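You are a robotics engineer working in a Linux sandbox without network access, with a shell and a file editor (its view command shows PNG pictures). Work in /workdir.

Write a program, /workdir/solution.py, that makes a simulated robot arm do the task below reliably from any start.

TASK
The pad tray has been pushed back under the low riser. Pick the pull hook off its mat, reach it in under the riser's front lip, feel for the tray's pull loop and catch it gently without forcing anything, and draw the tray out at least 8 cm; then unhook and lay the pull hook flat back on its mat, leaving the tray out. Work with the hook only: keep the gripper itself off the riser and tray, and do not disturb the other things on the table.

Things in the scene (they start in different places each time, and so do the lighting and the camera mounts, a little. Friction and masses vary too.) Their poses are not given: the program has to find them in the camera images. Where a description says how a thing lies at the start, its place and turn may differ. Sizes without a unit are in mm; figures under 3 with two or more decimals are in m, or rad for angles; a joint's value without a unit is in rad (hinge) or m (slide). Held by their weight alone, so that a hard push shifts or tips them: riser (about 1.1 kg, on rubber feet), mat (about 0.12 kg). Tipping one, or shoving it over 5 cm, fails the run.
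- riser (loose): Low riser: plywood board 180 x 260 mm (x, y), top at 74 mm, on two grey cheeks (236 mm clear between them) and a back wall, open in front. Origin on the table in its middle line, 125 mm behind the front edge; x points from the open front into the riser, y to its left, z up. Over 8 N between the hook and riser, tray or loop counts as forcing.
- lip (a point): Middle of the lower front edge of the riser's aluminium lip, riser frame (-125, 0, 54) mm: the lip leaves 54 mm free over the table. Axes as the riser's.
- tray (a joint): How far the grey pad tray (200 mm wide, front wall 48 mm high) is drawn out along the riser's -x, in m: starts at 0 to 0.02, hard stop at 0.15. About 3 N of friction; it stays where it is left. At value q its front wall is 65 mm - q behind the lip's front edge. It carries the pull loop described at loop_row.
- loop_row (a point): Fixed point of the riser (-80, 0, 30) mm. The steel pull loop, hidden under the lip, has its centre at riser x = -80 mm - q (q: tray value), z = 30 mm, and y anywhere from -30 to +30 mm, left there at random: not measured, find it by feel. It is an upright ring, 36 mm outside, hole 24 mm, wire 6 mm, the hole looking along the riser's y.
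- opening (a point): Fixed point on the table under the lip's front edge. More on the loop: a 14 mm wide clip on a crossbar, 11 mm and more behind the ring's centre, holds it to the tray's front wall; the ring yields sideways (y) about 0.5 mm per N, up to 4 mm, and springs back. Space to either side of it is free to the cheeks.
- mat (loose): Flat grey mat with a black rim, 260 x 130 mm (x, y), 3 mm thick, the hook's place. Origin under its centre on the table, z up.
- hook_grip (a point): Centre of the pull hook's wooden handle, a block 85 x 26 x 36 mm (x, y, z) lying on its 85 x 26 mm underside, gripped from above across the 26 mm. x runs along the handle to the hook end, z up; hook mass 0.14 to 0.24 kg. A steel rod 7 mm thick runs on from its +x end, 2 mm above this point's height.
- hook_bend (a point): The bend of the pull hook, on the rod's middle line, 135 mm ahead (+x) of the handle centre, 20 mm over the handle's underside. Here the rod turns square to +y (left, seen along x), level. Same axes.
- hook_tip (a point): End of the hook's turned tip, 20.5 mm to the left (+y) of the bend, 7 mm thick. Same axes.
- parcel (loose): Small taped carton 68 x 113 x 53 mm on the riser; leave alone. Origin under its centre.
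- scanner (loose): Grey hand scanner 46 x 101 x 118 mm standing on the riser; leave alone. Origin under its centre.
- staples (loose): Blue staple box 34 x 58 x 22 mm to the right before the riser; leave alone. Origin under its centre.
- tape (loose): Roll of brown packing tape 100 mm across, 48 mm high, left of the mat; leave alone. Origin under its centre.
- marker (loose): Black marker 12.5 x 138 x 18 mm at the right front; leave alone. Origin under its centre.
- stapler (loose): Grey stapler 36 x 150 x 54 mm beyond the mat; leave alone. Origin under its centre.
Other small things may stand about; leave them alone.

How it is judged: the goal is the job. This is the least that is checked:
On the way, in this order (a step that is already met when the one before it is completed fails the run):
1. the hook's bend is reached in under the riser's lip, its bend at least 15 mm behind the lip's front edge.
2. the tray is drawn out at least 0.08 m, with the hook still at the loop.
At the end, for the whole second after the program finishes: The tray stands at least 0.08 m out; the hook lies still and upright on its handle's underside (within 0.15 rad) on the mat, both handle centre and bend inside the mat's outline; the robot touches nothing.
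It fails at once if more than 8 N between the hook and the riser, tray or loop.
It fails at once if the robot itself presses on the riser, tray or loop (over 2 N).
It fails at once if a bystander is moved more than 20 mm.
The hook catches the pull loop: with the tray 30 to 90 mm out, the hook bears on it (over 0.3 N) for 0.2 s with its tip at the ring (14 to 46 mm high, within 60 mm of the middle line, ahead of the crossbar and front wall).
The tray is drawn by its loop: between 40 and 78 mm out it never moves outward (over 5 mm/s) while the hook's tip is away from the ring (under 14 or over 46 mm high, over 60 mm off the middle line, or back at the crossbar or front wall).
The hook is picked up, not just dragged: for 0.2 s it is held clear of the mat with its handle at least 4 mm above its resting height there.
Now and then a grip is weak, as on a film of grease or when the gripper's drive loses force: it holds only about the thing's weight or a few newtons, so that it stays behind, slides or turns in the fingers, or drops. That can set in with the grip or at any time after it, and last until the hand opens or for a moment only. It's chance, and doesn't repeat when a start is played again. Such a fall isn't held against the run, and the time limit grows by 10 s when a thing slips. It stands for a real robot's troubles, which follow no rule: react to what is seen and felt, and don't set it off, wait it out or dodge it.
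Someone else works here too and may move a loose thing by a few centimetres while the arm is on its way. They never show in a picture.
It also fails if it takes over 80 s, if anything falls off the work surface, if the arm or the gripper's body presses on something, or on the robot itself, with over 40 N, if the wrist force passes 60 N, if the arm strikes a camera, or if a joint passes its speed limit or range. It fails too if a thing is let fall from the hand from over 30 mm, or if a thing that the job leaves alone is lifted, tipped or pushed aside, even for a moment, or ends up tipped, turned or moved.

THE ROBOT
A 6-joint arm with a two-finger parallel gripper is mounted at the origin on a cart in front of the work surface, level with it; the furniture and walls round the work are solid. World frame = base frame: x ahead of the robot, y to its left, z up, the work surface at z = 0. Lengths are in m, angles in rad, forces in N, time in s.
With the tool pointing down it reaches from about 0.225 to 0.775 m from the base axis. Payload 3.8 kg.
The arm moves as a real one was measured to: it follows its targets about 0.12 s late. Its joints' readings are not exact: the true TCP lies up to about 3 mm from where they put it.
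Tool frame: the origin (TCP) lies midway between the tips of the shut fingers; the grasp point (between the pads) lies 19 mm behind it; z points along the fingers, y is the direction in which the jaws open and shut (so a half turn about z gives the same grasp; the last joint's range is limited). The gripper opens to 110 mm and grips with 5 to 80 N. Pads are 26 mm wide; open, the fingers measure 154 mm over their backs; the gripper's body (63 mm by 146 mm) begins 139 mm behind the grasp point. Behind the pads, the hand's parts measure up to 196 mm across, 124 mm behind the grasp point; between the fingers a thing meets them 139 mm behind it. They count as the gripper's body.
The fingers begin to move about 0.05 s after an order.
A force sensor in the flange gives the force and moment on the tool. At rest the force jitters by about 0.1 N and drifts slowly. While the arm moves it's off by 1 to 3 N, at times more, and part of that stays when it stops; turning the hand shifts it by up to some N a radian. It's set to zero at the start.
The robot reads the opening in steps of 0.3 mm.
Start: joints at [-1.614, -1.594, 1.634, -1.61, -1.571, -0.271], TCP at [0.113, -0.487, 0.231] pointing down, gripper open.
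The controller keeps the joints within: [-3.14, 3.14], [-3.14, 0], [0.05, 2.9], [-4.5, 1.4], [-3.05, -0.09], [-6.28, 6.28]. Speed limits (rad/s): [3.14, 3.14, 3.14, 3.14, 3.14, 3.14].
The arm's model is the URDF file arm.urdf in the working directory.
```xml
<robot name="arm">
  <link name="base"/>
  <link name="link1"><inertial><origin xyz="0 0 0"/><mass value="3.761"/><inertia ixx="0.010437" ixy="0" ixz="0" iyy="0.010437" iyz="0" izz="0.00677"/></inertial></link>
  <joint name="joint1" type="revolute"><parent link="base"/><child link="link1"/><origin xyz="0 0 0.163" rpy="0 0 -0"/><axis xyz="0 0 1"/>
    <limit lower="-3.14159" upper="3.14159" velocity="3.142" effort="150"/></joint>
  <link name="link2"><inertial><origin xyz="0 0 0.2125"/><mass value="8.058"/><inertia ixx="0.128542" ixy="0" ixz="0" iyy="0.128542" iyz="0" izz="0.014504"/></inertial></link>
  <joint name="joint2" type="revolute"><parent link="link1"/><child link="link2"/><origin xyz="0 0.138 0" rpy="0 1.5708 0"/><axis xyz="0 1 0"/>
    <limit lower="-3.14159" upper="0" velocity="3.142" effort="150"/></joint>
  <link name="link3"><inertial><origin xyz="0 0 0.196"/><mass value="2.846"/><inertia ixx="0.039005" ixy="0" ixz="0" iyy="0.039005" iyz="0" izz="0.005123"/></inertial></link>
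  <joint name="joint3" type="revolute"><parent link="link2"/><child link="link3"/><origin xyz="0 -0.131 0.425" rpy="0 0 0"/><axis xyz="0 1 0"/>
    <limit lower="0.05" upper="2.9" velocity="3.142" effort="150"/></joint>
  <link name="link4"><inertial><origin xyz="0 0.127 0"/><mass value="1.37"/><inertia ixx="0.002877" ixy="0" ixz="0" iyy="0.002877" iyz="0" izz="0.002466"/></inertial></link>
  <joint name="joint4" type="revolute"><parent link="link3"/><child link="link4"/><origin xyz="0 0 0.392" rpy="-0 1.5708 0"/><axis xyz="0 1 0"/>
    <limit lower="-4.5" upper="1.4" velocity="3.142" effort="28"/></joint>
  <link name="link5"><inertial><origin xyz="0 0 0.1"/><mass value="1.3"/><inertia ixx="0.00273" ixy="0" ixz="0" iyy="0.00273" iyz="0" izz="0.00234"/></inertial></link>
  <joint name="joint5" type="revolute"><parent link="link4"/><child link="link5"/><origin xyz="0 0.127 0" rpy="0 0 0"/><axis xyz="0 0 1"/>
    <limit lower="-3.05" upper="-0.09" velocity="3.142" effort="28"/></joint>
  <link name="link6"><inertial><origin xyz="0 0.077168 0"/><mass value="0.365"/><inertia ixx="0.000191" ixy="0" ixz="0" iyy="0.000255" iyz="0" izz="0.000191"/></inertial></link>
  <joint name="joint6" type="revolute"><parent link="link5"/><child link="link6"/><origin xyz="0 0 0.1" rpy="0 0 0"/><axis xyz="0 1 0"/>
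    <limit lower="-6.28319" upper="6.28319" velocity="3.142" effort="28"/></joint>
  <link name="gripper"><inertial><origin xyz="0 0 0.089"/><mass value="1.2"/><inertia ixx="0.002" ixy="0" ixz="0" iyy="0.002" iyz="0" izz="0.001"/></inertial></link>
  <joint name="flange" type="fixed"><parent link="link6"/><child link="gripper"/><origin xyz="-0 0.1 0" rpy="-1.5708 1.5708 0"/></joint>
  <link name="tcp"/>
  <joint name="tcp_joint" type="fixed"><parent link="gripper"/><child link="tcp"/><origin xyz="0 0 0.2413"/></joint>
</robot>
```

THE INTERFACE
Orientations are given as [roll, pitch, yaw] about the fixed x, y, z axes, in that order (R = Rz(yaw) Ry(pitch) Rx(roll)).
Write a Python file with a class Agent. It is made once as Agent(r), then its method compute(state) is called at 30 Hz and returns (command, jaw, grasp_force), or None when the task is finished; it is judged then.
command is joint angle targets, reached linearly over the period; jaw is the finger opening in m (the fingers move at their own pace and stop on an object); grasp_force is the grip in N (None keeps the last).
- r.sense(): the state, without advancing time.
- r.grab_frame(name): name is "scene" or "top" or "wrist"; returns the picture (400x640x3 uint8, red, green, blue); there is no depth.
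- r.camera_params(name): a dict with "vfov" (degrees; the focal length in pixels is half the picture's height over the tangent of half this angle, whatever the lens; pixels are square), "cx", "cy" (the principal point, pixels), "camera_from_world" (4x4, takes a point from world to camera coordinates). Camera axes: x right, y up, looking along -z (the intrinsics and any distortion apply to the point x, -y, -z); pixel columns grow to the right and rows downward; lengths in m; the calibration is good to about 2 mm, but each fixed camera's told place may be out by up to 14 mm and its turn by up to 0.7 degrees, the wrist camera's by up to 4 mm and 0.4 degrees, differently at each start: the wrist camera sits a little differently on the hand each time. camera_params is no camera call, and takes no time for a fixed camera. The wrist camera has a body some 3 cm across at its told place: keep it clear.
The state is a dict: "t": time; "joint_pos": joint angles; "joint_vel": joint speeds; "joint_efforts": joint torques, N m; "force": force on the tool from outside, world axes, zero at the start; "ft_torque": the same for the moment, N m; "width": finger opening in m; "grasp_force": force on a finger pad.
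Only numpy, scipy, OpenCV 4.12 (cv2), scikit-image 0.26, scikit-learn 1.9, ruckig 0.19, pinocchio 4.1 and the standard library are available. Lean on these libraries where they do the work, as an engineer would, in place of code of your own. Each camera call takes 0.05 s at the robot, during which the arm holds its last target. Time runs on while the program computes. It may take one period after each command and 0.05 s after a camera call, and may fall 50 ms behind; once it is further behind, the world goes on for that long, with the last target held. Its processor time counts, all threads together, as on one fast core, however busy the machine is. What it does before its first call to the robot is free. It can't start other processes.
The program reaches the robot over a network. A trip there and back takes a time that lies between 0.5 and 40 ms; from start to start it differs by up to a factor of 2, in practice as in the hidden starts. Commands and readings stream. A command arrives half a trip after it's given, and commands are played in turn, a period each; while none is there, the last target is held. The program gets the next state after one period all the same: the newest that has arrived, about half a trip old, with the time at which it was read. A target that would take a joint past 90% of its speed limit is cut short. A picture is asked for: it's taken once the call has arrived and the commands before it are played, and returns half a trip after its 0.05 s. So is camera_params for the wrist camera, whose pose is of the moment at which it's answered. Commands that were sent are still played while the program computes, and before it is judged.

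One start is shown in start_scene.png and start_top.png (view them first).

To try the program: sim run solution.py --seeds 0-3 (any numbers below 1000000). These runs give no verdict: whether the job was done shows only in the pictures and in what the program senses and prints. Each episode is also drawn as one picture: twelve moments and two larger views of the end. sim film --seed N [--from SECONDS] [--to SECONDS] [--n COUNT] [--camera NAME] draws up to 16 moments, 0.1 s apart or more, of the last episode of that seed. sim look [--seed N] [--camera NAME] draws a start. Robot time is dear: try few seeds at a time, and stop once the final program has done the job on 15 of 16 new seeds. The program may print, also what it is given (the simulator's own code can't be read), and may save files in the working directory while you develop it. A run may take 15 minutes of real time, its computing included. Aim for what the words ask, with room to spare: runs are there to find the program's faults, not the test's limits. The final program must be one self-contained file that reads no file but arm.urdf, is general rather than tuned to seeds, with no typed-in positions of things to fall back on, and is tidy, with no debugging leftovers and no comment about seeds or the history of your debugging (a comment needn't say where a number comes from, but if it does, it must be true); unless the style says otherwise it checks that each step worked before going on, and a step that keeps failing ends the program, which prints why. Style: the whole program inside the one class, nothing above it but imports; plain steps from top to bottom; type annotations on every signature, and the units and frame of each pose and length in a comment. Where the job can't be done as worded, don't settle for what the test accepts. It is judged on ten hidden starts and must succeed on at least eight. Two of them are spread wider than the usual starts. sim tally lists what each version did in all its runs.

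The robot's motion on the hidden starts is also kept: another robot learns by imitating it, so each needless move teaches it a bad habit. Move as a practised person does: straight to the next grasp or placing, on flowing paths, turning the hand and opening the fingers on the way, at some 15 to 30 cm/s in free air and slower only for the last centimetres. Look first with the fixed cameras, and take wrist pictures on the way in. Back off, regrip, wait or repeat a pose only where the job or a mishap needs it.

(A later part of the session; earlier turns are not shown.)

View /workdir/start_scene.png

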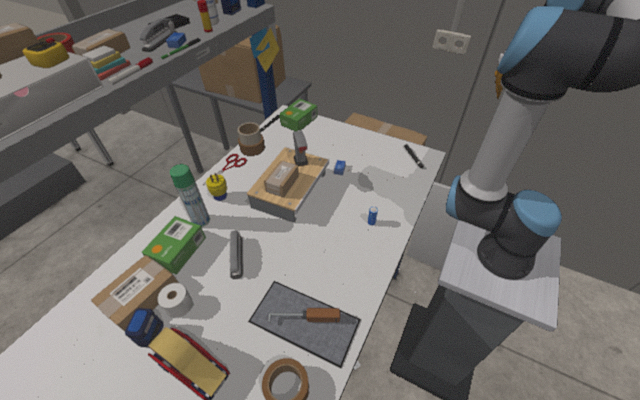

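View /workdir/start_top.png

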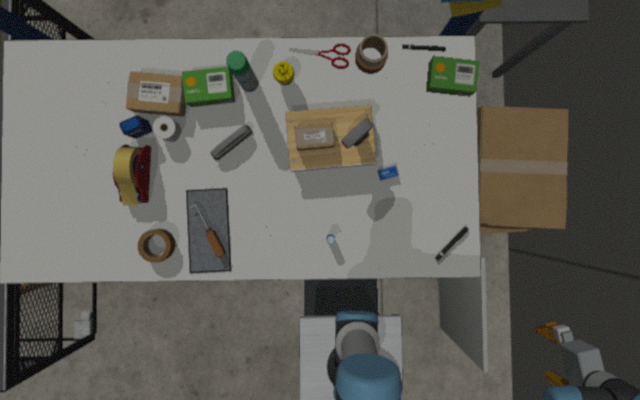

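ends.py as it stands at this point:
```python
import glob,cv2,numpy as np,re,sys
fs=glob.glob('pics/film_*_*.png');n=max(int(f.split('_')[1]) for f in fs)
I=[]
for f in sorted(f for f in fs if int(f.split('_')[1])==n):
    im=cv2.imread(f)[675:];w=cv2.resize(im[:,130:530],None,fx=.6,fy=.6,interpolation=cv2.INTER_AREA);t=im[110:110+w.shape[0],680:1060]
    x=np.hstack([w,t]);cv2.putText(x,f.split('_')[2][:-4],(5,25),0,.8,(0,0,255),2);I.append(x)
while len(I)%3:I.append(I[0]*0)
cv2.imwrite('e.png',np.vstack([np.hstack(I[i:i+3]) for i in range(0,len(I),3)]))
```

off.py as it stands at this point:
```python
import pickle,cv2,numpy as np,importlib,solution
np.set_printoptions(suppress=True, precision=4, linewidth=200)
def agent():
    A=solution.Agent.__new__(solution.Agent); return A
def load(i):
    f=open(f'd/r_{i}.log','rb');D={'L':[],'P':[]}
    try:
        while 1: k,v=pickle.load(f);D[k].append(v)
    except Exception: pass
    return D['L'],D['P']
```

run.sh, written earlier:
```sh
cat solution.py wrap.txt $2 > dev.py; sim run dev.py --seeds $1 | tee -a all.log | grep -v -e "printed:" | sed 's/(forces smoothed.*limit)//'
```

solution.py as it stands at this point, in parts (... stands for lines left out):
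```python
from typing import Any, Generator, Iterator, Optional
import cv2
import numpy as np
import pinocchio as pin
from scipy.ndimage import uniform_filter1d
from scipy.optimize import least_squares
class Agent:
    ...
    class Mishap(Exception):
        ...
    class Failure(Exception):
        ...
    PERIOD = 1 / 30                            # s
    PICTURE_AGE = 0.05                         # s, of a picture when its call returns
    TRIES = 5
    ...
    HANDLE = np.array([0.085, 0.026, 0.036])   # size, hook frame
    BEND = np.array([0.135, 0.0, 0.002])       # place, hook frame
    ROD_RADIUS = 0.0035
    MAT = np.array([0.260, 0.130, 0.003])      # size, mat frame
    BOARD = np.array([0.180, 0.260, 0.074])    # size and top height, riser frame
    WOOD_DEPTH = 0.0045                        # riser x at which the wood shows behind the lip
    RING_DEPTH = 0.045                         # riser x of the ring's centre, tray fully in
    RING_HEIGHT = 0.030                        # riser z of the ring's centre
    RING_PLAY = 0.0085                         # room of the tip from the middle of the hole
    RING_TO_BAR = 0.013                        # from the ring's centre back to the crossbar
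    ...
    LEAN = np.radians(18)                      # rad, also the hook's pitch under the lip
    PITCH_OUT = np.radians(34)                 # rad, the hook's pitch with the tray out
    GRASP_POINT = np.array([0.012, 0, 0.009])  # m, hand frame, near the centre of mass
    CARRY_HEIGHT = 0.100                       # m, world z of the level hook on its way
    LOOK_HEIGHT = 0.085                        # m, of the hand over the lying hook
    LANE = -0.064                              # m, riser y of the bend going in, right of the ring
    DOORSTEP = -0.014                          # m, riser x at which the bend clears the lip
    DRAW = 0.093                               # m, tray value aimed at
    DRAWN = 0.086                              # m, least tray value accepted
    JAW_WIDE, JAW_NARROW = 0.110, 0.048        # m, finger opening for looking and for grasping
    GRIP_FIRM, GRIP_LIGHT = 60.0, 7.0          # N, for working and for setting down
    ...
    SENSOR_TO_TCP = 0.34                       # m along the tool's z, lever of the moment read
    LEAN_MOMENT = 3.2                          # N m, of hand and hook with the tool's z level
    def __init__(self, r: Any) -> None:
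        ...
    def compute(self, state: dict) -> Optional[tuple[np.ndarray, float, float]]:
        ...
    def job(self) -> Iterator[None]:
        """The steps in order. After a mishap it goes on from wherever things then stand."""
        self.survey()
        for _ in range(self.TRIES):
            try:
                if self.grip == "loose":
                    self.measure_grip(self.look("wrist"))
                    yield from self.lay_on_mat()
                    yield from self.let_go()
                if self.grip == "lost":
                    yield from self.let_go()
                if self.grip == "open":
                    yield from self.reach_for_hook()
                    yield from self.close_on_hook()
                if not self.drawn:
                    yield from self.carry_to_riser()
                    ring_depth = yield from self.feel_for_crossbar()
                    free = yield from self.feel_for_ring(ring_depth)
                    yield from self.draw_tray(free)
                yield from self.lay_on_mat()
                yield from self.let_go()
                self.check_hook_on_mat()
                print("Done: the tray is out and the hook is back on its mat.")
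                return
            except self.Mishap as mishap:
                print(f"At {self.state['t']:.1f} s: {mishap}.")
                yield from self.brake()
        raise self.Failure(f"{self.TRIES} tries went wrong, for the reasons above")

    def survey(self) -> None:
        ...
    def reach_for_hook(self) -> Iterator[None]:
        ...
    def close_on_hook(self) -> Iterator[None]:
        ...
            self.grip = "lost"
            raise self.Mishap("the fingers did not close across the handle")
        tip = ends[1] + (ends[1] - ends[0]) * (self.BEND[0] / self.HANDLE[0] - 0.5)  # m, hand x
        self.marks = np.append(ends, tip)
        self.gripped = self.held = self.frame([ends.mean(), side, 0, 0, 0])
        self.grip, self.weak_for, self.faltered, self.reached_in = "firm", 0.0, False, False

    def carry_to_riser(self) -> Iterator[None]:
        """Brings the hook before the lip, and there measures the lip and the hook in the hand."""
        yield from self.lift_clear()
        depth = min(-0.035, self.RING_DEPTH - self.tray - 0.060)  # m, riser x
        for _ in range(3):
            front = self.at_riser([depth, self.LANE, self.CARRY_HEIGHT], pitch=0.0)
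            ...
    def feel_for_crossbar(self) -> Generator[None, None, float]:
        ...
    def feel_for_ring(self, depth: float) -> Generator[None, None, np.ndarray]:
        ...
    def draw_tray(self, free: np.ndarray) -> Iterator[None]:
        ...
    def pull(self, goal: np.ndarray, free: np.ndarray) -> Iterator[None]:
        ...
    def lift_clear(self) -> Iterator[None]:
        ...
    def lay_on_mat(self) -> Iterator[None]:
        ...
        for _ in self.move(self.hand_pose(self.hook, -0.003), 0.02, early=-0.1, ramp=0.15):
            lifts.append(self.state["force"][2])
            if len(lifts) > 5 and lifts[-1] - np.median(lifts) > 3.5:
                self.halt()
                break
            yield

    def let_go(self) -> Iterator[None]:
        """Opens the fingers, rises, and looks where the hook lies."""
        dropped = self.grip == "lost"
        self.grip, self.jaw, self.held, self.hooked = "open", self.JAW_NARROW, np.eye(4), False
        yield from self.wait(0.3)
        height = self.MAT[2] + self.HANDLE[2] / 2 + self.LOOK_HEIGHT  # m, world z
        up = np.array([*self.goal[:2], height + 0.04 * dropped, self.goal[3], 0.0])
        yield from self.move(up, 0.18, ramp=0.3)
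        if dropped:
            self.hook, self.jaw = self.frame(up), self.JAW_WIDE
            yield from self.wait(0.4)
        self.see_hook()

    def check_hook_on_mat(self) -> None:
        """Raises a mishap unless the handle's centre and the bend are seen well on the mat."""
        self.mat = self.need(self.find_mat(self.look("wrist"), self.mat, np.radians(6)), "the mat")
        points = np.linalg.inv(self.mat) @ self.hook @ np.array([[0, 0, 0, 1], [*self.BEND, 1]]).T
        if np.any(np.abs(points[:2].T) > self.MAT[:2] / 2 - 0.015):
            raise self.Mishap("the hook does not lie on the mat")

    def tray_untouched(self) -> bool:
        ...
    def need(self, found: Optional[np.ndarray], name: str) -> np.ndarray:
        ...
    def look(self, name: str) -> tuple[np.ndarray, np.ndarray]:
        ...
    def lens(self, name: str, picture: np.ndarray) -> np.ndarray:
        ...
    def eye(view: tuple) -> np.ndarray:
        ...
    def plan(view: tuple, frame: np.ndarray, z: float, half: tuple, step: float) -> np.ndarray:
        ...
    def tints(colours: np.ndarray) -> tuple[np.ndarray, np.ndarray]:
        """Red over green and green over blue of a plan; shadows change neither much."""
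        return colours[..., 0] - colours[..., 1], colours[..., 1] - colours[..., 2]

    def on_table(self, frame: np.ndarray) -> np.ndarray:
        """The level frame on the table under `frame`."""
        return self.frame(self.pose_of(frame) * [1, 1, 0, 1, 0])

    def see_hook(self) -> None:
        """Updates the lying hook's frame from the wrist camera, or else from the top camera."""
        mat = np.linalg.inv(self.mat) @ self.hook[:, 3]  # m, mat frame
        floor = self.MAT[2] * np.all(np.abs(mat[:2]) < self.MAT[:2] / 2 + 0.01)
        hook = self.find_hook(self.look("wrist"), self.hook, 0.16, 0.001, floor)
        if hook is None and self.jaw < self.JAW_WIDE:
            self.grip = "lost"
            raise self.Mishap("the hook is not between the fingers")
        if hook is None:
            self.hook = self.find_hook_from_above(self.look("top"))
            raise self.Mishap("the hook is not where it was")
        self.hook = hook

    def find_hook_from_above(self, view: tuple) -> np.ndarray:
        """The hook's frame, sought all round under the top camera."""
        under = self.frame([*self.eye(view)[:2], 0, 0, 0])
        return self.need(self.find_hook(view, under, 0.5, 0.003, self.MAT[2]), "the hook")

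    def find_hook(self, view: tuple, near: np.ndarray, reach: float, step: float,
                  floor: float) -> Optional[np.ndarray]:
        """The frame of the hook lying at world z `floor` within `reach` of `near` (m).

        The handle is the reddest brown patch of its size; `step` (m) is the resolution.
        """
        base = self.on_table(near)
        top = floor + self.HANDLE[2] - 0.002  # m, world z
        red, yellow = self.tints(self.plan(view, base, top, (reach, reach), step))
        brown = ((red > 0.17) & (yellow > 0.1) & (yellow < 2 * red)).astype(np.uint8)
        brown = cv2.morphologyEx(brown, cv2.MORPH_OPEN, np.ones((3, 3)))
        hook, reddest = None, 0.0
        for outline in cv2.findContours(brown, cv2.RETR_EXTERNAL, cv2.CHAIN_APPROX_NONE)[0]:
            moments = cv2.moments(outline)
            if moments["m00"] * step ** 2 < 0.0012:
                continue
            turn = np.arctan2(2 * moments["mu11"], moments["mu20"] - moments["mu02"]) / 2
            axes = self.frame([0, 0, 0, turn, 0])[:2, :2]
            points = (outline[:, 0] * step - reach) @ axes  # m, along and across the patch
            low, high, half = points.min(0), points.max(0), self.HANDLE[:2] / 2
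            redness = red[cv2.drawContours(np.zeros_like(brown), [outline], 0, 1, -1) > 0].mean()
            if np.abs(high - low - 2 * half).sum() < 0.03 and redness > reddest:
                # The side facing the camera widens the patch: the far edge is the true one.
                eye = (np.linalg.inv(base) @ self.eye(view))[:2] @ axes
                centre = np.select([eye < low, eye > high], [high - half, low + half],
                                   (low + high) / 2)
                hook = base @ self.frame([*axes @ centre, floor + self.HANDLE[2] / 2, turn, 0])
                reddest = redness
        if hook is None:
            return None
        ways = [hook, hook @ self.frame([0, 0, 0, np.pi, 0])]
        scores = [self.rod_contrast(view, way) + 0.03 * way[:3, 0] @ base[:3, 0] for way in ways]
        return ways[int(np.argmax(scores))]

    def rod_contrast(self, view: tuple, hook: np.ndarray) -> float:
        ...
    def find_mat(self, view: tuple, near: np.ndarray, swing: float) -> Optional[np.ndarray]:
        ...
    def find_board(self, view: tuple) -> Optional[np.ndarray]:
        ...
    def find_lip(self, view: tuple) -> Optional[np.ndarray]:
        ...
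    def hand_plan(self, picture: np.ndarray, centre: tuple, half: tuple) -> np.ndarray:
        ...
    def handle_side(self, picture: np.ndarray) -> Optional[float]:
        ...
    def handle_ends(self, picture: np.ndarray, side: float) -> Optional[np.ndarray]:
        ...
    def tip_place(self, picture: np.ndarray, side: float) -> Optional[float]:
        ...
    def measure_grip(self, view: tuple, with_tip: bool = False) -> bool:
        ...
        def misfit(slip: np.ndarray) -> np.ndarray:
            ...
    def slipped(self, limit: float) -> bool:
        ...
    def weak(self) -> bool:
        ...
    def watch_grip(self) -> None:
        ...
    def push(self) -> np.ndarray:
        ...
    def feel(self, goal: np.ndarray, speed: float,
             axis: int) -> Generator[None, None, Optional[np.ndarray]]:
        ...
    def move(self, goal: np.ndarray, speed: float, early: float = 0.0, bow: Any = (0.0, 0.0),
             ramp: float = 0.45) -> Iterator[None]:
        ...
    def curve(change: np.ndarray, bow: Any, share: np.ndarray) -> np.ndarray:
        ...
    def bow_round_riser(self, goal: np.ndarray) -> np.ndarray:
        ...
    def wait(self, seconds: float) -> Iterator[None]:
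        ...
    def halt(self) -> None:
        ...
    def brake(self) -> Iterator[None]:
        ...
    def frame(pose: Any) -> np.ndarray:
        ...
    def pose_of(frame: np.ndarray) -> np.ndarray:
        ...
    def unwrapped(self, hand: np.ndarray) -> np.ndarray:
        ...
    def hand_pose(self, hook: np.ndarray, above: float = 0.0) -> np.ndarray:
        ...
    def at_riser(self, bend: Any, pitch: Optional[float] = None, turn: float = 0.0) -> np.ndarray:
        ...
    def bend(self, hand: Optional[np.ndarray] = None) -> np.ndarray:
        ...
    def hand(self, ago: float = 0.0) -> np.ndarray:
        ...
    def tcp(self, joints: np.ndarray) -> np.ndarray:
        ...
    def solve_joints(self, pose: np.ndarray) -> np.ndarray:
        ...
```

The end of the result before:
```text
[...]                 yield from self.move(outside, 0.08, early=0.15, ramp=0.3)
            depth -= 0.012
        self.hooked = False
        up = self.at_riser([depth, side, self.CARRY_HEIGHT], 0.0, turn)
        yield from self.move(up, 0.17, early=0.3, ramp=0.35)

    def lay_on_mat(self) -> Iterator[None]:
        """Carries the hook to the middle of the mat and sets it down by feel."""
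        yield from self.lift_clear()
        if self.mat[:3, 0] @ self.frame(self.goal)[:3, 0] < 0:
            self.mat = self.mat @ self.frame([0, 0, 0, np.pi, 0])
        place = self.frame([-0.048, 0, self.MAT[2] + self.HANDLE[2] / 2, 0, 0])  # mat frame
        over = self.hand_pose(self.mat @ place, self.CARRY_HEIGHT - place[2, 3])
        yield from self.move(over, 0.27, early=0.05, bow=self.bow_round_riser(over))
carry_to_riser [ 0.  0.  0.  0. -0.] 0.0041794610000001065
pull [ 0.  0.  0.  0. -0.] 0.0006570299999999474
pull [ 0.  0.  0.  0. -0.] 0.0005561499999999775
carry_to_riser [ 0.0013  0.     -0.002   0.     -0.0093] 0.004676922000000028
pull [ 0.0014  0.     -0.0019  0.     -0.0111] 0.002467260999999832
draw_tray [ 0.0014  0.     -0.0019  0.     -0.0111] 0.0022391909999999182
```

```bash
cd /workdir; python - <<'E'
s=open('solution.py').read()
def rep(a,b):
    global s
    assert s.count(a)==1,a
    s=s.replace(a,b)
def between(a,b,new):
    global s
    i=s.index(a);j=s.index(b,i);s=s[:i]+new+s[j:]
between("    def let_go(","    def check_hook_on_mat",'''    def let_go(self, above: float = LOOK_HEIGHT) -> Iterator[None]:
        """Opens the fingers and rises to `above` (m) over the height of a lying hook."""
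        self.grip, self.jaw, self.held, self.hooked = "open", self.JAW_NARROW, np.eye(4), False
        yield from self.wait(0.3)
        height = self.MAT[2] + self.HANDLE[2] / 2 + above  # m, world z
        yield from self.move(np.array([*self.goal[:2], height, self.goal[3], 0.0]), 0.18, ramp=0.3)

    def search_for_hook(self) -> Iterator[None]:
        """Looks for a lost hook under the hand, and failing that with the top camera."""
        yield from self.let_go(self.LOOK_HEIGHT + 0.04)
        self.hook, self.jaw = self.frame(self.goal), self.JAW_WIDE
        yield from self.wait(0.4)
        hook = self.find_hook_below()
        if hook is None:
            aside = self.frame([0, 0, 0.08, -0.6, 0]) @ self.frame(self.goal)  # clears the view
            yield from self.move(self.unwrapped(aside), 0.25, early=-0.1)
            hook = self.find_hook_from_above(self.look("top"))
        self.hook = hook

''')
between("    def see_hook(","    def find_hook_from_above",'''    def see_hook(self) -> None:
        """Updates the lying hook's frame from the wrist camera."""
        hook = self.find_hook_below()
        if hook is None:
            self.grip = "lost"
            raise self.Mishap("the hook is not under the hand")
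        self.hook = hook

    def find_hook_below(self) -> Optional[np.ndarray]:
        """The hook's frame, sought with the wrist camera round its last known place."""
        place = np.linalg.inv(self.mat) @ self.hook[:, 3]  # m, mat frame
        floor = self.MAT[2] * np.all(np.abs(place[:2]) < self.MAT[:2] / 2 + 0.01)  # m, world z
        return self.find_hook(self.look("wrist"), self.hook, 0.16, 0.001, floor)

''')
rep('''                if self.grip == "lost":
                    yield from self.let_go()
''','''                if self.grip == "lost":
                    yield from self.search_for_hook()
''')
rep('''are seen well on the mat."""
''','''are seen well on the mat."""
        self.see_hook()
''')
rep('''                hook = base @ self.frame([*axes @ centre, floor + self.HANDLE[2] / 2, turn, 0])
                reddest = redness
''','''                found = base @ self.frame([*axes @ centre, floor + self.HANDLE[2] / 2, turn, 0])
                if np.linalg.norm(found[:2, 3]) < self.ARM_REACH:
                    hook, reddest = found, redness
''')
rep("    TRIES = 5\n","    ARM_REACH = 0.775                          # m from the base axis\n    TRIES = 5\n")
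open('solution.py','w').write(s)
j=open('inj.txt').read()
j=j.replace("    def close_on_hook(s):","        if s.mode=='hidden': s.hook=s.hook@s.frame([0,.11,0,0,0])\n        if s.mode=='hidden2': s.hook=s.hook@s.frame([0,-.055,0,0,0])\n    def close_on_hook(s):")
open('inj.txt','w').write(j)
E
python t2.py | head -2; echo "{10804:'hidden',9846:'hidden2'}" > modes.txt; bash run.sh 5,8 inj.txt | grep -v "drawn, pic"
```

```text
0.04912581000000005 [0.38 0.38 0.39 0.41 0.43 0.44 0.44 0.44 0.45 0.45 0.45 0.45 0.45 0.45 0.45 0.45 0.46 0.46 0.46 0.46 0.46 0.46 0.47 0.47 0.47 0.47 0.47 0.47 0.47 0.47 0.47 0.47 0.47 0.47 0.47 0.47 0.47 0.48 0.48
 0.49 0.52 0.52 0.54 0.59 0.6  0.64 0.7  0.72]
seed 5: ran (30.84 s, 0.05 s of it while the program computed)
  peaks : {'wrist_N': 12.11, 'joint_speed': 0.39}
    id 10804
    mode hidden
    At 4.1 s: the hook is not under the hand.
      13.52 lip [ 0.0042 -0.0044  0.0258]
      15.07 lip [ 0.0012  0.0003 -0.0197]
      16.80 feel 0 True [ 0.0459 -0.0639  0.0288]
      21.80 feel 1 True [0.0363 0.0251 0.0298]
    Done: the tray is out and the hook is back on its mat.
      29.53 peak push {'feel_for_crossbar': 1.6, 'feel_for_ring': 1.9, 'draw_tray': 4.6, 'lift_clear': 4.4, 'lay_on_mat': 1.1} tray<= 0.0994
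seed 8: ran (24.59 s)
  peaks : {'wrist_N': 13.49, 'joint_speed': 0.37}
    id 9846
    mode hidden2
    At 3.3 s: the hook is not under the hand.
      9.23 lip [-0.0031  0.0022  0.0204]
      10.77 lip [ 0.0018  0.0012 -0.0154]
      12.90 feel 0 False [ 0.0497 -0.0639  0.0287]
      15.43 feel 1 True [ 0.0424 -0.0228  0.0298]
    Done: the tray is out and the hook is back on its mat.
      23.28 peak push {'feel_for_crossbar': 1.1, 'feel_for_ring': 0.8, 'draw_tray': 4.5, 'lift_clear': 3.7, 'lay_on_mat': 0.6} tray<= 0.0995
2 run
```

```bash
cd /workdir; md5sum solution.py; bash run.sh 5000-5015 > final.txt; grep -v -e "drawn, pic" -e " lip \[" final.txt; grep " lip \[" final.txt | awk '{$1="";print}' | tr -d '[]' | awk '{if($2*$2>0.0001||$3*$3>0.0001)print}'; python ends.py
```

View /workdir/e.png

```text
641e61fc69de33f58dfbe1ea6dc9c318  solution.py
seed 5000: ran (24.17 s, 0.05 s of it while the program computed)
  peaks : {'wrist_N': 12.09, 'joint_speed': 0.39}
    id 10901
      10.83 feel 0 True [ 0.0481 -0.064   0.0287]
      15.30 feel 1 True [0.0384 0.0148 0.0298]
    Done: the tray is out and the hook is back on its mat.
      22.85 peak push {'feel_for_crossbar': 0.9, 'feel_for_ring': 2.6, 'draw_tray': 3.7, 'lift_clear': 3.4, 'lay_on_mat': 0.5} tray<= 0.0992
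seed 5001: ran (24.17 s, 0.05 s of it while the program computed)
  peaks : {'wrist_N': 13.7, 'joint_speed': 0.39}
    id 10770
      10.78 feel 0 True [ 0.0472 -0.064   0.0288]
      15.48 feel 1 True [0.0376 0.0195 0.0298]
    Done: the tray is out and the hook is back on its mat.
      22.86 peak push {'feel_for_crossbar': 0.9, 'feel_for_ring': 2.8, 'draw_tray': 4.0, 'lift_clear': 3.4, 'lay_on_mat': 0.6} tray<= 0.0992
seed 5002: ran (23.47 s, 0.06 s of it while the program computed)
  peaks : {'wrist_N': 12.29, 'joint_speed': 0.43}
    id 7551
      12.09 feel 0 True [ 0.0493 -0.064   0.0287]
      14.46 feel 1 True [ 0.0397 -0.027   0.0298]
    Done: the tray is out and the hook is back on its mat.
      22.16 peak push {'feel_for_crossbar': 0.9, 'feel_for_ring': 2.0, 'draw_tray': 4.4, 'lift_clear': 3.3, 'lay_on_mat': 0.5} tray<= 0.0993
seed 5003: ran (24.54 s, 0.05 s of it while the program computed)
  peaks : {'wrist_N': 4.12, 'joint_speed': 0.79}
    id 10077
      12.46 feel 0 False [ 0.0497 -0.0639  0.0287]
      15.53 feel 1 True [ 0.0423 -0.0124  0.0298]
    Done: the tray is out and the hook is back on its mat.
      23.23 peak push {'feel_for_crossbar': 0.9, 'feel_for_ring': 0.7, 'draw_tray': 4.3, 'lift_clear': 3.5, 'lay_on_mat': 0.5} tray<= 0.0993
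seed 5004: ran (21.75 s)
  peaks : {'wrist_N': 12.32, 'joint_speed': 0.4}
    id 9121
      10.31 feel 0 True [ 0.0455 -0.0639  0.0288]
      13.04 feel 1 True [ 0.0358 -0.0196  0.0298]
    Done: the tray is out and the hook is back on its mat.
      20.44 peak push {'feel_for_crossbar': 1.0, 'feel_for_ring': 1.9, 'draw_tray': 3.8, 'lift_clear': 3.5, 'lay_on_mat': 0.5} tray<= 0.0993
seed 5005: ran (22.37 s, 0.05 s of it while the program computed)
  peaks : {'wrist_N': 12.48, 'joint_speed': 0.42}
    id 11344
      9.68 feel 0 True [ 0.0378 -0.0635  0.0288]
      13.65 feel 1 True [0.0281 0.0052 0.0298]
    Done: the tray is out and the hook is back on its mat.
      21.07 peak push {'feel_for_crossbar': 0.9, 'feel_for_ring': 2.1, 'draw_tray': 4.4, 'lift_clear': 3.3, 'lay_on_mat': 0.5} tray<= 0.0995
seed 5006: ran (22.62 s, 0.06 s of it while the program computed)
  peaks : {'wrist_N': 12.0, 'joint_speed': 0.35}
    id 11078
      10.93 feel 0 True [ 0.0397 -0.0642  0.0287]
      13.39 feel 1 True [ 0.0301 -0.0251  0.0298]
    Done: the tray is out and the hook is back on its mat.
      21.30 peak push {'feel_for_crossbar': 1.0, 'feel_for_ring': 2.8, 'draw_tray': 4.1, 'lift_clear': 3.7, 'lay_on_mat': 0.6} tray<= 0.0991
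seed 5007: ran (23.67 s, 0.05 s of it while the program computed)
  peaks : {'wrist_N': 12.43, 'joint_speed': 0.37}
    id 10932
      11.59 feel 0 True [ 0.0429 -0.0638  0.0287]
      14.16 feel 1 True [ 0.0333 -0.0232  0.0298]
    Done: the tray is out and the hook is back on its mat.
      22.36 peak push {'feel_for_crossbar': 0.9, 'feel_for_ring': 2.8, 'draw_tray': 3.6, 'lift_clear': 3.3, 'lay_on_mat': 0.5} tray<= 0.0992
seed 5008: ran (22.85 s, 0.05 s of it while the program computed)
  peaks : {'wrist_N': 13.48, 'joint_speed': 0.4}
    id 8798
      11.12 feel 0 False [ 0.0497 -0.0639  0.0288]
      13.66 feel 1 True [ 0.0424 -0.0231  0.0298]
    Done: the tray is out and the hook is back on its mat.
      21.53 peak push {'feel_for_crossbar': 0.8, 'feel_for_ring': 0.6, 'draw_tray': 3.6, 'lift_clear': 3.3, 'lay_on_mat': 0.4} tray<= 0.0992
seed 5009: ran (21.43 s, 0.05 s of it while the program computed)
  peaks : {'wrist_N': 11.72, 'joint_speed': 0.44}
    id 9819
      10.01 feel 0 True [ 0.0371 -0.064   0.0288]
      12.81 feel 1 True [ 0.0275 -0.0182  0.0298]
    Done: the tray is out and the hook is back on its mat.
      20.12 peak push {'feel_for_crossbar': 1.0, 'feel_for_ring': 1.6, 'draw_tray': 4.5, 'lift_clear': 3.5, 'lay_on_mat': 0.6} tray<= 0.0995
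seed 5010: ran (23.21 s, 0.05 s of it while the program computed)
  peaks : {'wrist_N': 13.98, 'joint_speed': 0.72}
    id 10486
      10.24 lip None
      11.61 feel 0 True [ 0.0406 -0.064   0.0287]
      14.14 feel 1 True [ 0.0309 -0.0241  0.0298]
    Done: the tray is out and the hook is back on its mat.
      21.89 peak push {'feel_for_crossbar': 1.1, 'feel_for_ring': 2.5, 'draw_tray': 4.4, 'lift_clear': 4.5, 'lay_on_mat': 0.7} tray<= 0.0991
seed 5011: ran (24.45 s, 0.05 s of it while the program computed)
  peaks : {'wrist_N': 4.17, 'joint_speed': 0.45}
    id 8807
      10.99 feel 0 True [ 0.0452 -0.0641  0.0287]
      15.43 feel 1 True [0.0356 0.0141 0.0298]
    Done: the tray is out and the hook is back on its mat.
      23.13 peak push {'feel_for_crossbar': 0.7, 'feel_for_ring': 3.0, 'draw_tray': 4.2, 'lift_clear': 3.3, 'lay_on_mat': 0.4} tray<= 0.0992
seed 5012: ran (22.52 s, 0.05 s of it while the program computed)
  peaks : {'wrist_N': 12.47, 'joint_speed': 0.43}
    id 11860
      11.07 feel 0 True [ 0.0394 -0.0641  0.0287]
      13.27 feel 1 True [ 0.0297 -0.0306  0.0298]
    Done: the tray is out and the hook is back on its mat.
      21.22 peak push {'feel_for_crossbar': 1.1, 'feel_for_ring': 2.6, 'draw_tray': 4.6, 'lift_clear': 3.7, 'lay_on_mat': 0.7} tray<= 0.0993
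seed 5013: ran (24.54 s)
  peaks : {'wrist_N': 12.5, 'joint_speed': 0.39}
    id 9019
      3.66 hook moved [-0.0277  0.0029  0.0235]
      11.79 feel 0 True [ 0.0457 -0.0642  0.0288]
      15.39 feel 1 True [ 0.0361 -0.0025  0.0298]
      20.65 mat moved [-0.021  0.009  0.     0.    -0.   ]
    Done: the tray is out and the hook is back on its mat.
      23.23 peak push {'feel_for_crossbar': 0.8, 'feel_for_ring': 2.8, 'draw_tray': 3.9, 'lift_clear': 3.4, 'lay_on_mat': 0.5} tray<= 0.0991
seed 5014: ran (22.13 s, 0.05 s of it while the program computed)
  peaks : {'wrist_N': 12.04, 'joint_speed': 0.43}
    id 8271
      10.15 feel 0 True [ 0.0366 -0.0644  0.0288]
      13.42 feel 1 True [ 0.027  -0.009   0.0298]
    Done: the tray is out and the hook is back on its mat.
      20.82 peak push {'feel_for_crossbar': 1.2, 'feel_for_ring': 2.3, 'draw_tray': 3.9, 'lift_clear': 3.6, 'lay_on_mat': 0.7} tray<= 0.0993
seed 5015: ran (23.62 s, 0.05 s of it while the program computed)
  peaks : {'wrist_N': 12.51, 'joint_speed': 0.35}
    id 8359
      11.30 feel 0 True [ 0.0464 -0.064   0.0287]
      14.13 feel 1 True [ 0.0367 -0.0179  0.0298]
    Done: the tray is out and the hook is back on its mat.
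      22.32 peak push {'feel_for_crossbar': 0.8, 'feel_for_ring': 2.6, 'draw_tray': 4.6, 'lift_clear': 3.3, 'lay_on_mat': 0.5} tray<= 0.0993
16 run
 lip -0.0104 0.0024 0.008 
 lip -0.013 -0.0043 -0.0494
 lip -0.0223 0.0108 0.0207
```

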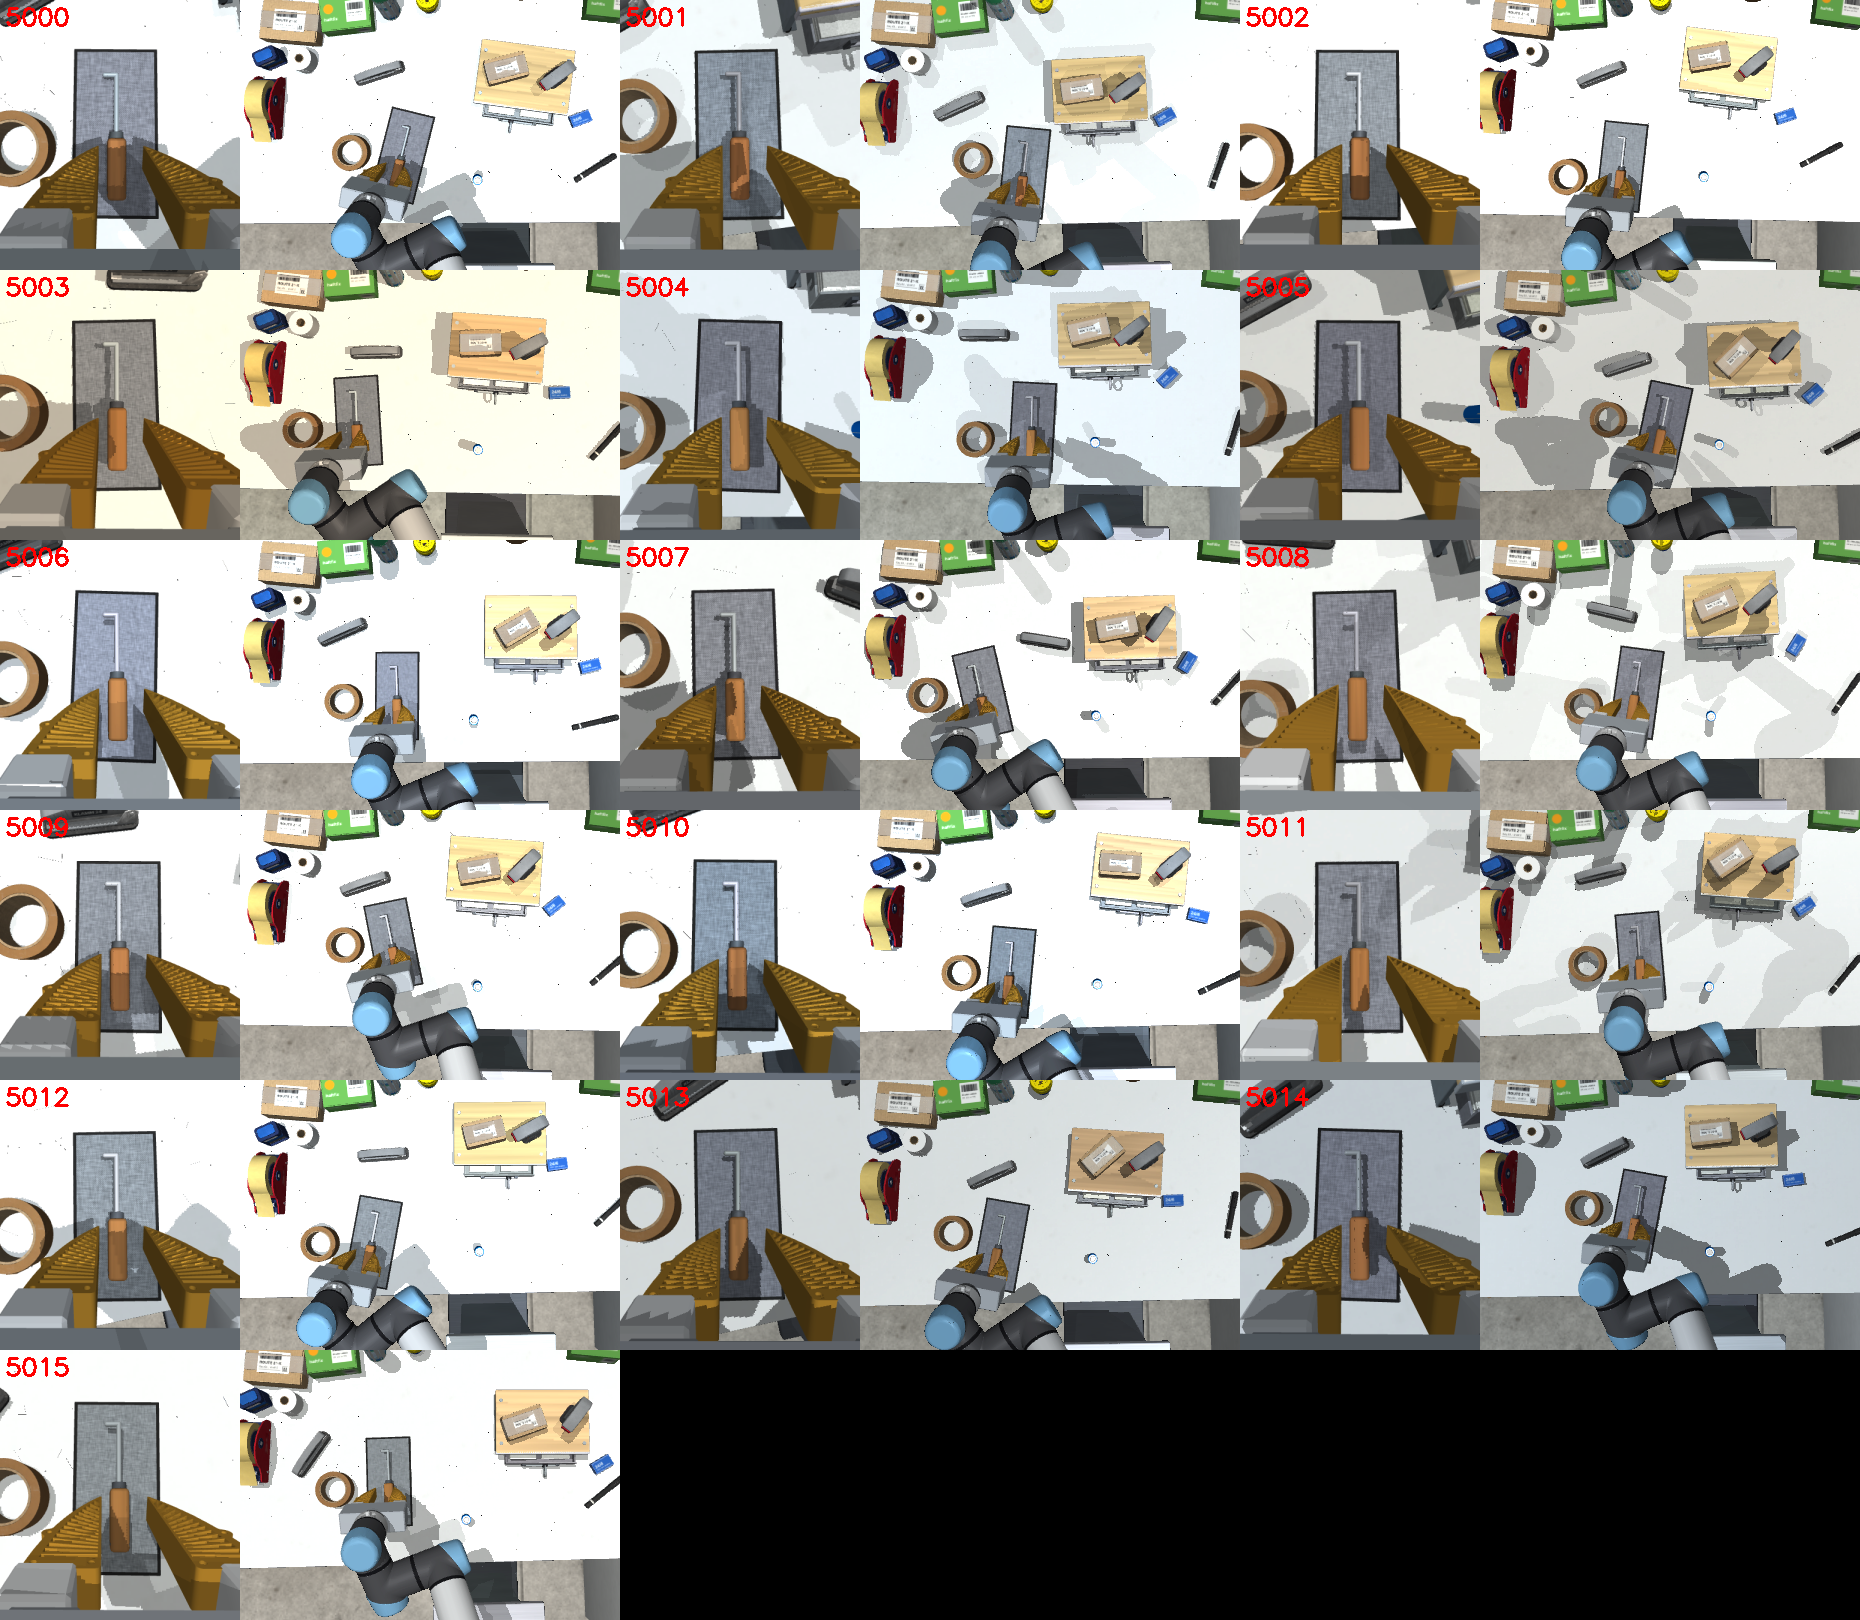

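```bash
cd /workdir; python - <<'E'
from off import *
import re,glob,subprocess
A=agent();txt=open('final.txt').read()
pairs=re.findall(r'seed (\d+): ran.*?id (\d+)',txt,re.S)
R=[];D=[]
for seed,i in pairs:
    L,P=load(i)
    for p in P:
        if p['who'] in('carry_to_riser','feel_for_crossbar') and seed in('5010','5012','5002'):
            c=A.plan(p['view'],p['riser'],.074,(.09,.22),.001);red,y=A.tints(c)
            m=((red+y>.2)&(y>.1)&(red<.27));print(seed,p['who'],np.percentile((red+y)[120:320,97:110],[2,50]),np.percentile(y[120:320,97:110],[2,50]),np.percentile(red[120:320,97:110],[50,98]))
            R.append(np.vstack([np.clip(np.exp(c),0,255).astype('u1')[...,::-1],np.dstack([m*255]*3).astype('u1')]))
    p=[p for p in P if p['who']=='draw_tray'][-1]
    grid=np.array([[0,-.0004,0],[-.0004,0,.06],[0,0,.03],[0,0,1]])
    im=cv2.warpPerspective(p['view'][0][...,::-1],p['view'][1]@p['riser']@grid,(300,200),flags=cv2.INTER_CUBIC|cv2.WARP_INVERSE_MAP)
    im[int(.022/.0004),::2]=(0,0,255);im[int(.035/.0004),::2]=(0,255,0);D.append(im)
cv2.imwrite('a.png',np.hstack(R));cv2.imwrite('b.png',np.vstack([np.hstack(D[k:k+4]) for k in range(0,16,4)]))
E
for s in 5000 5004 5005 5007 5008 5011 5013 5014; do sim film --seed $s --n 2 --camera top; done
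```

View /workdir/a.png

View /workdir/b.png

```text
5002 carry_to_riser [0.2747 0.3041] [0.2716 0.2849] [0.0184 0.1263]
5002 feel_for_crossbar [0.2534 0.3   ] [0.2528 0.2778] [0.0203 0.1349]
5010 carry_to_riser [0.1963 0.2425] [0.1964 0.225 ] [0.0154 0.0522]
5010 feel_for_crossbar [0.186  0.2467] [0.186  0.2247] [0.0197 0.0686]
5012 carry_to_riser [0.3633 0.3897] [0.2995 0.3068] [0.0827 0.0904]
5012 feel_for_crossbar [-0.0561  0.3646] [-0.0036  0.3052] [0.0614 0.0874]
picture: /workdir/pics/part_2_5000.png
picture: /workdir/pics/part_3_5004.png
picture: /workdir/pics/part_4_5005.png
picture: /workdir/pics/part_5_5007.png
picture: /workdir/pics/part_6_5008.png
picture: /workdir/pics/part_7_5011.png
picture: /workdir/pics/part_8_5013.png
picture: /workdir/pics/part_9_5014.png
```

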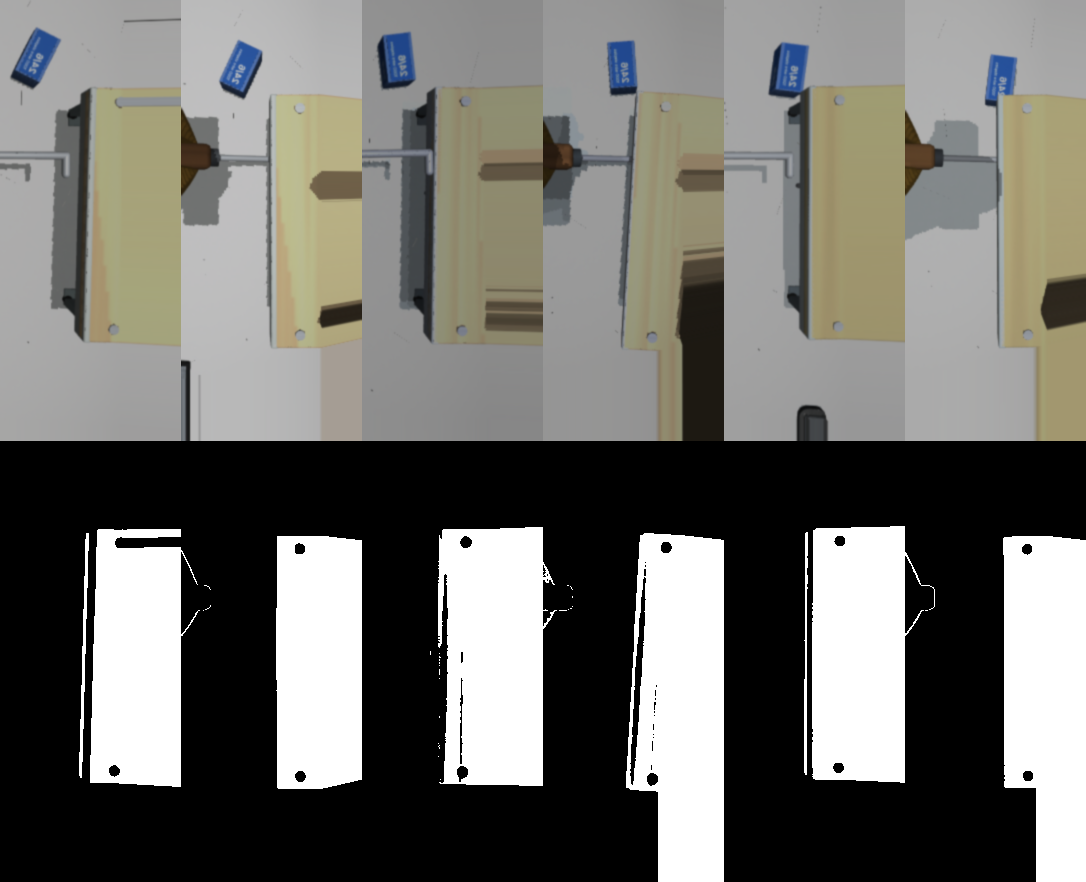

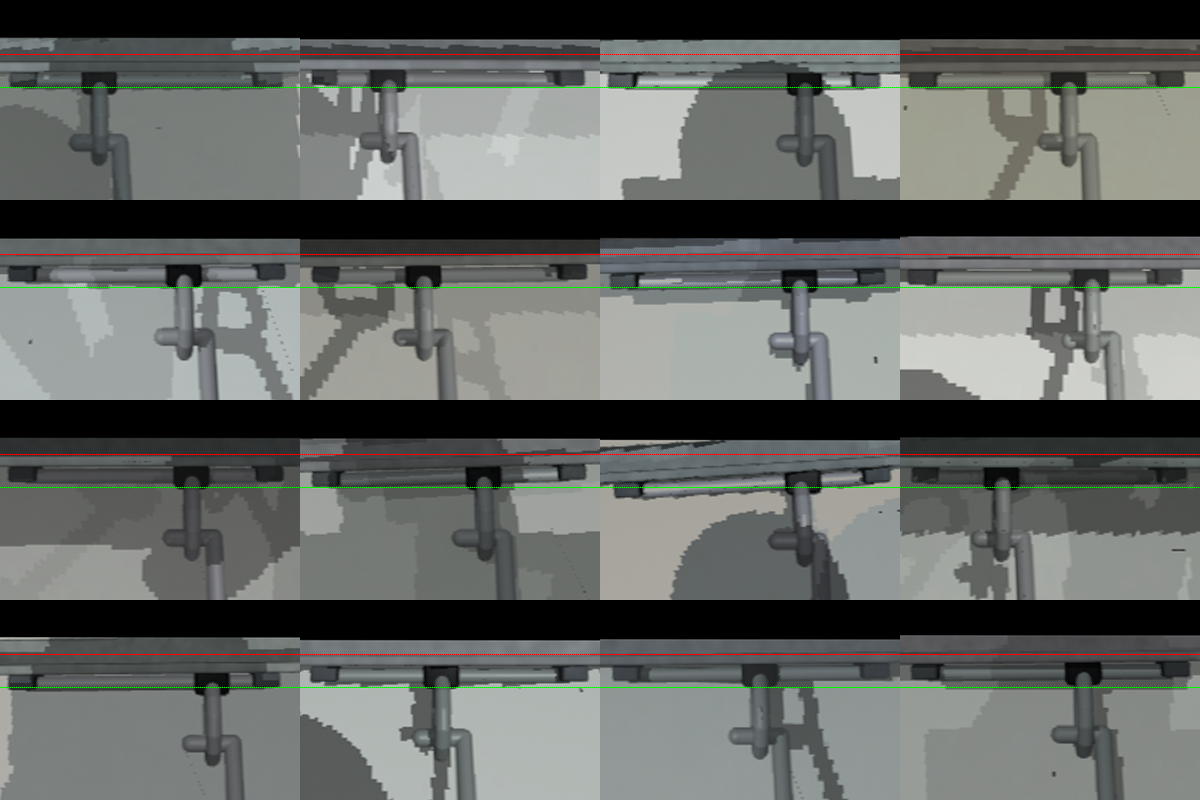

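```bash
cd /workdir; for s in $(seq 48 199); do p=$(sim look --seed $s --camera top | awk '{print $2}'); mv $p lk/top_$s.png; done
cat > t3.py <<'E'
from off import *
import glob
A=agent()
D=pickle.load(open('d/p0_30287.pkl','rb'));cam=D['top'][1]
f=200/np.tan(np.radians(cam['vfov'])/2);Pm=np.array([[f,0,-cam['cx']],[0,-f,-cam['cy']],[0,0,-1]])@cam['camera_from_world'][:3]
T=[];H=[];bad=[]
for s in range(200):
    im=cv2.imread(f'lk/top_{s}.png');v=(im[...,::-1].copy(),Pm);A.look=lambda n:v
    try: A.survey()
    except Exception as e: print(s,e);bad.append(im);continue
    r,y=A.tints(A.plan(v,A.riser@A.frame([.015,0,0,0,0]),.074,(.005,.1),.003));T.append((np.median(r+y),s))
    r,y=A.tints(A.plan(v,A.hook,.016,(.03,.004),.002));H.append((np.median(r),np.median(y)/np.median(r)))
    m=A.pose_of(np.linalg.inv(A.mat)@A.hook@A.frame([.045,0,0,0,0]))
    if abs(m[0])>.06 or abs(m[1])>.05: print('odd',s,m);bad.append(im)
print('board',np.array(sorted(T)[:10]).T,'\nhandle',np.sort(np.array(H)[:,0])[:8],np.sort(np.array(H)[:,1])[-5:])
if bad: cv2.imwrite('a.png',np.vstack(bad[:4]))
W=[]
for f in sorted(glob.glob('d/r_*.log')):
    L,P=load(f[4:-4])
    a=[p for p in P if p['who']=='carry_to_riser' and p['name']=='wrist'];b=[p for p in P if p['who']=='feel_for_crossbar']
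    if not b: continue
    A.riser=b[0]['riser'];o2=A.find_lip(b[0]['view']);A.riser=a[0]['riser'];o1=A.find_lip(a[0]['view'])
    r,y=A.tints(A.plan(b[0]['view'],b[0]['riser']@A.frame([.018,0,0,0,0]),.074,(.005,.1),.003))
    print(f,round(float(np.median(r+y)),2),(o1 is None,o2 is None) if o1 is None or o2 is None else A.pose_of(np.linalg.inv(o1)@o2)[[0,1,3]])
E
python t3.py
python - <<'E'
import cv2,glob,numpy as np
print([cv2.imread(f).shape for f in glob.glob('pics/part_*_50*.png')][:1])
E
```

View /workdir/pics/part_8_5013.png

```text
150 the riser cannot be seen
board [[  0.1971   0.2215   0.2249   0.2731   0.2804   0.2823   0.2911   0.3048   0.3106   0.3111]
 [ 64.     185.      59.     169.      24.      33.     130.     137.     160.      98.    ]] 
handle [0.2265 0.232  0.2716 0.2726 0.2847 0.2869 0.2882 0.2898] [1.6249 1.6419 1.6435 1.6826 1.8034]
d/r_10077.log 0.5 [ 0.002 -0.     0.   ]
d/r_10425.log 0.44 [ 0.0019  0.0007 -0.0151]
d/r_10486.log 0.26 (False, True)
d/r_10656.log 0.46 [-0.0005 -0.0002 -0.0191]
d/r_10671.log 0.42 [-0.0001 -0.0004 -0.0046]
d/r_10770.log 0.47 [ 0.001 -0.     0.   ]
d/r_10804.log 0.45 [ 0.0012  0.0003 -0.0197]
d/r_10901.log 0.39 [-0.002 -0.     0.   ]
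d/r_10932.log 0.43 [ 0.0021 -0.0004 -0.0095]
d/r_11078.log 0.24 [ 0.0044  0.0013 -0.0204]
d/r_11231.log 0.42 [-0.001 -0.     0.   ]
d/r_11344.log 0.41 [-0.0021 -0.0002 -0.019 ]
d/r_11630.log 0.26 (True, False)
d/r_11679.log 0.44 [ 0.0014  0.0006 -0.0068]
d/r_11860.log 0.39 [ 0.0042  0.0007 -0.0145]
d/r_11882.log 0.4 [0.001 0.001 0.   ]
d/r_5961.log 0.44 [-0.0019  0.0016 -0.0073]
d/r_6406.log 0.41 [-0.001   0.0005  0.    ]
d/r_7548.log 0.43 [ 0.0003  0.0005 -0.0002]
d/r_7551.log 0.28 [ 0.0009  0.001  -0.0012]
d/r_8271.log 0.43 [-0.      0.0011 -0.0141]
d/r_8359.log 0.46 [ 0.0003  0.0011 -0.0099]
d/r_8798.log 0.44 [ 0.0002  0.0011 -0.0056]
d/r_8807.log 0.47 [0.    0.001 0.   ]
d/r_9019.log 0.44 [0.002  0.0015 0.    ]
d/r_9121.log 0.46 [ 0.0023  0.0003 -0.0228]
d/r_9180.log 0.39 [-0.0006  0.0004 -0.0282]
d/r_9647.log 0.43 [ 0.0024 -0.0001  0.0062]
d/r_9708.log 0.49 [0.001 0.001 0.   ]
d/r_9819.log 0.43 [-0.0008  0.001  -0.0323]
d/r_9846.log 0.49 [ 0.0018  0.0012 -0.0154]
[(450, 1200, 3)]
```

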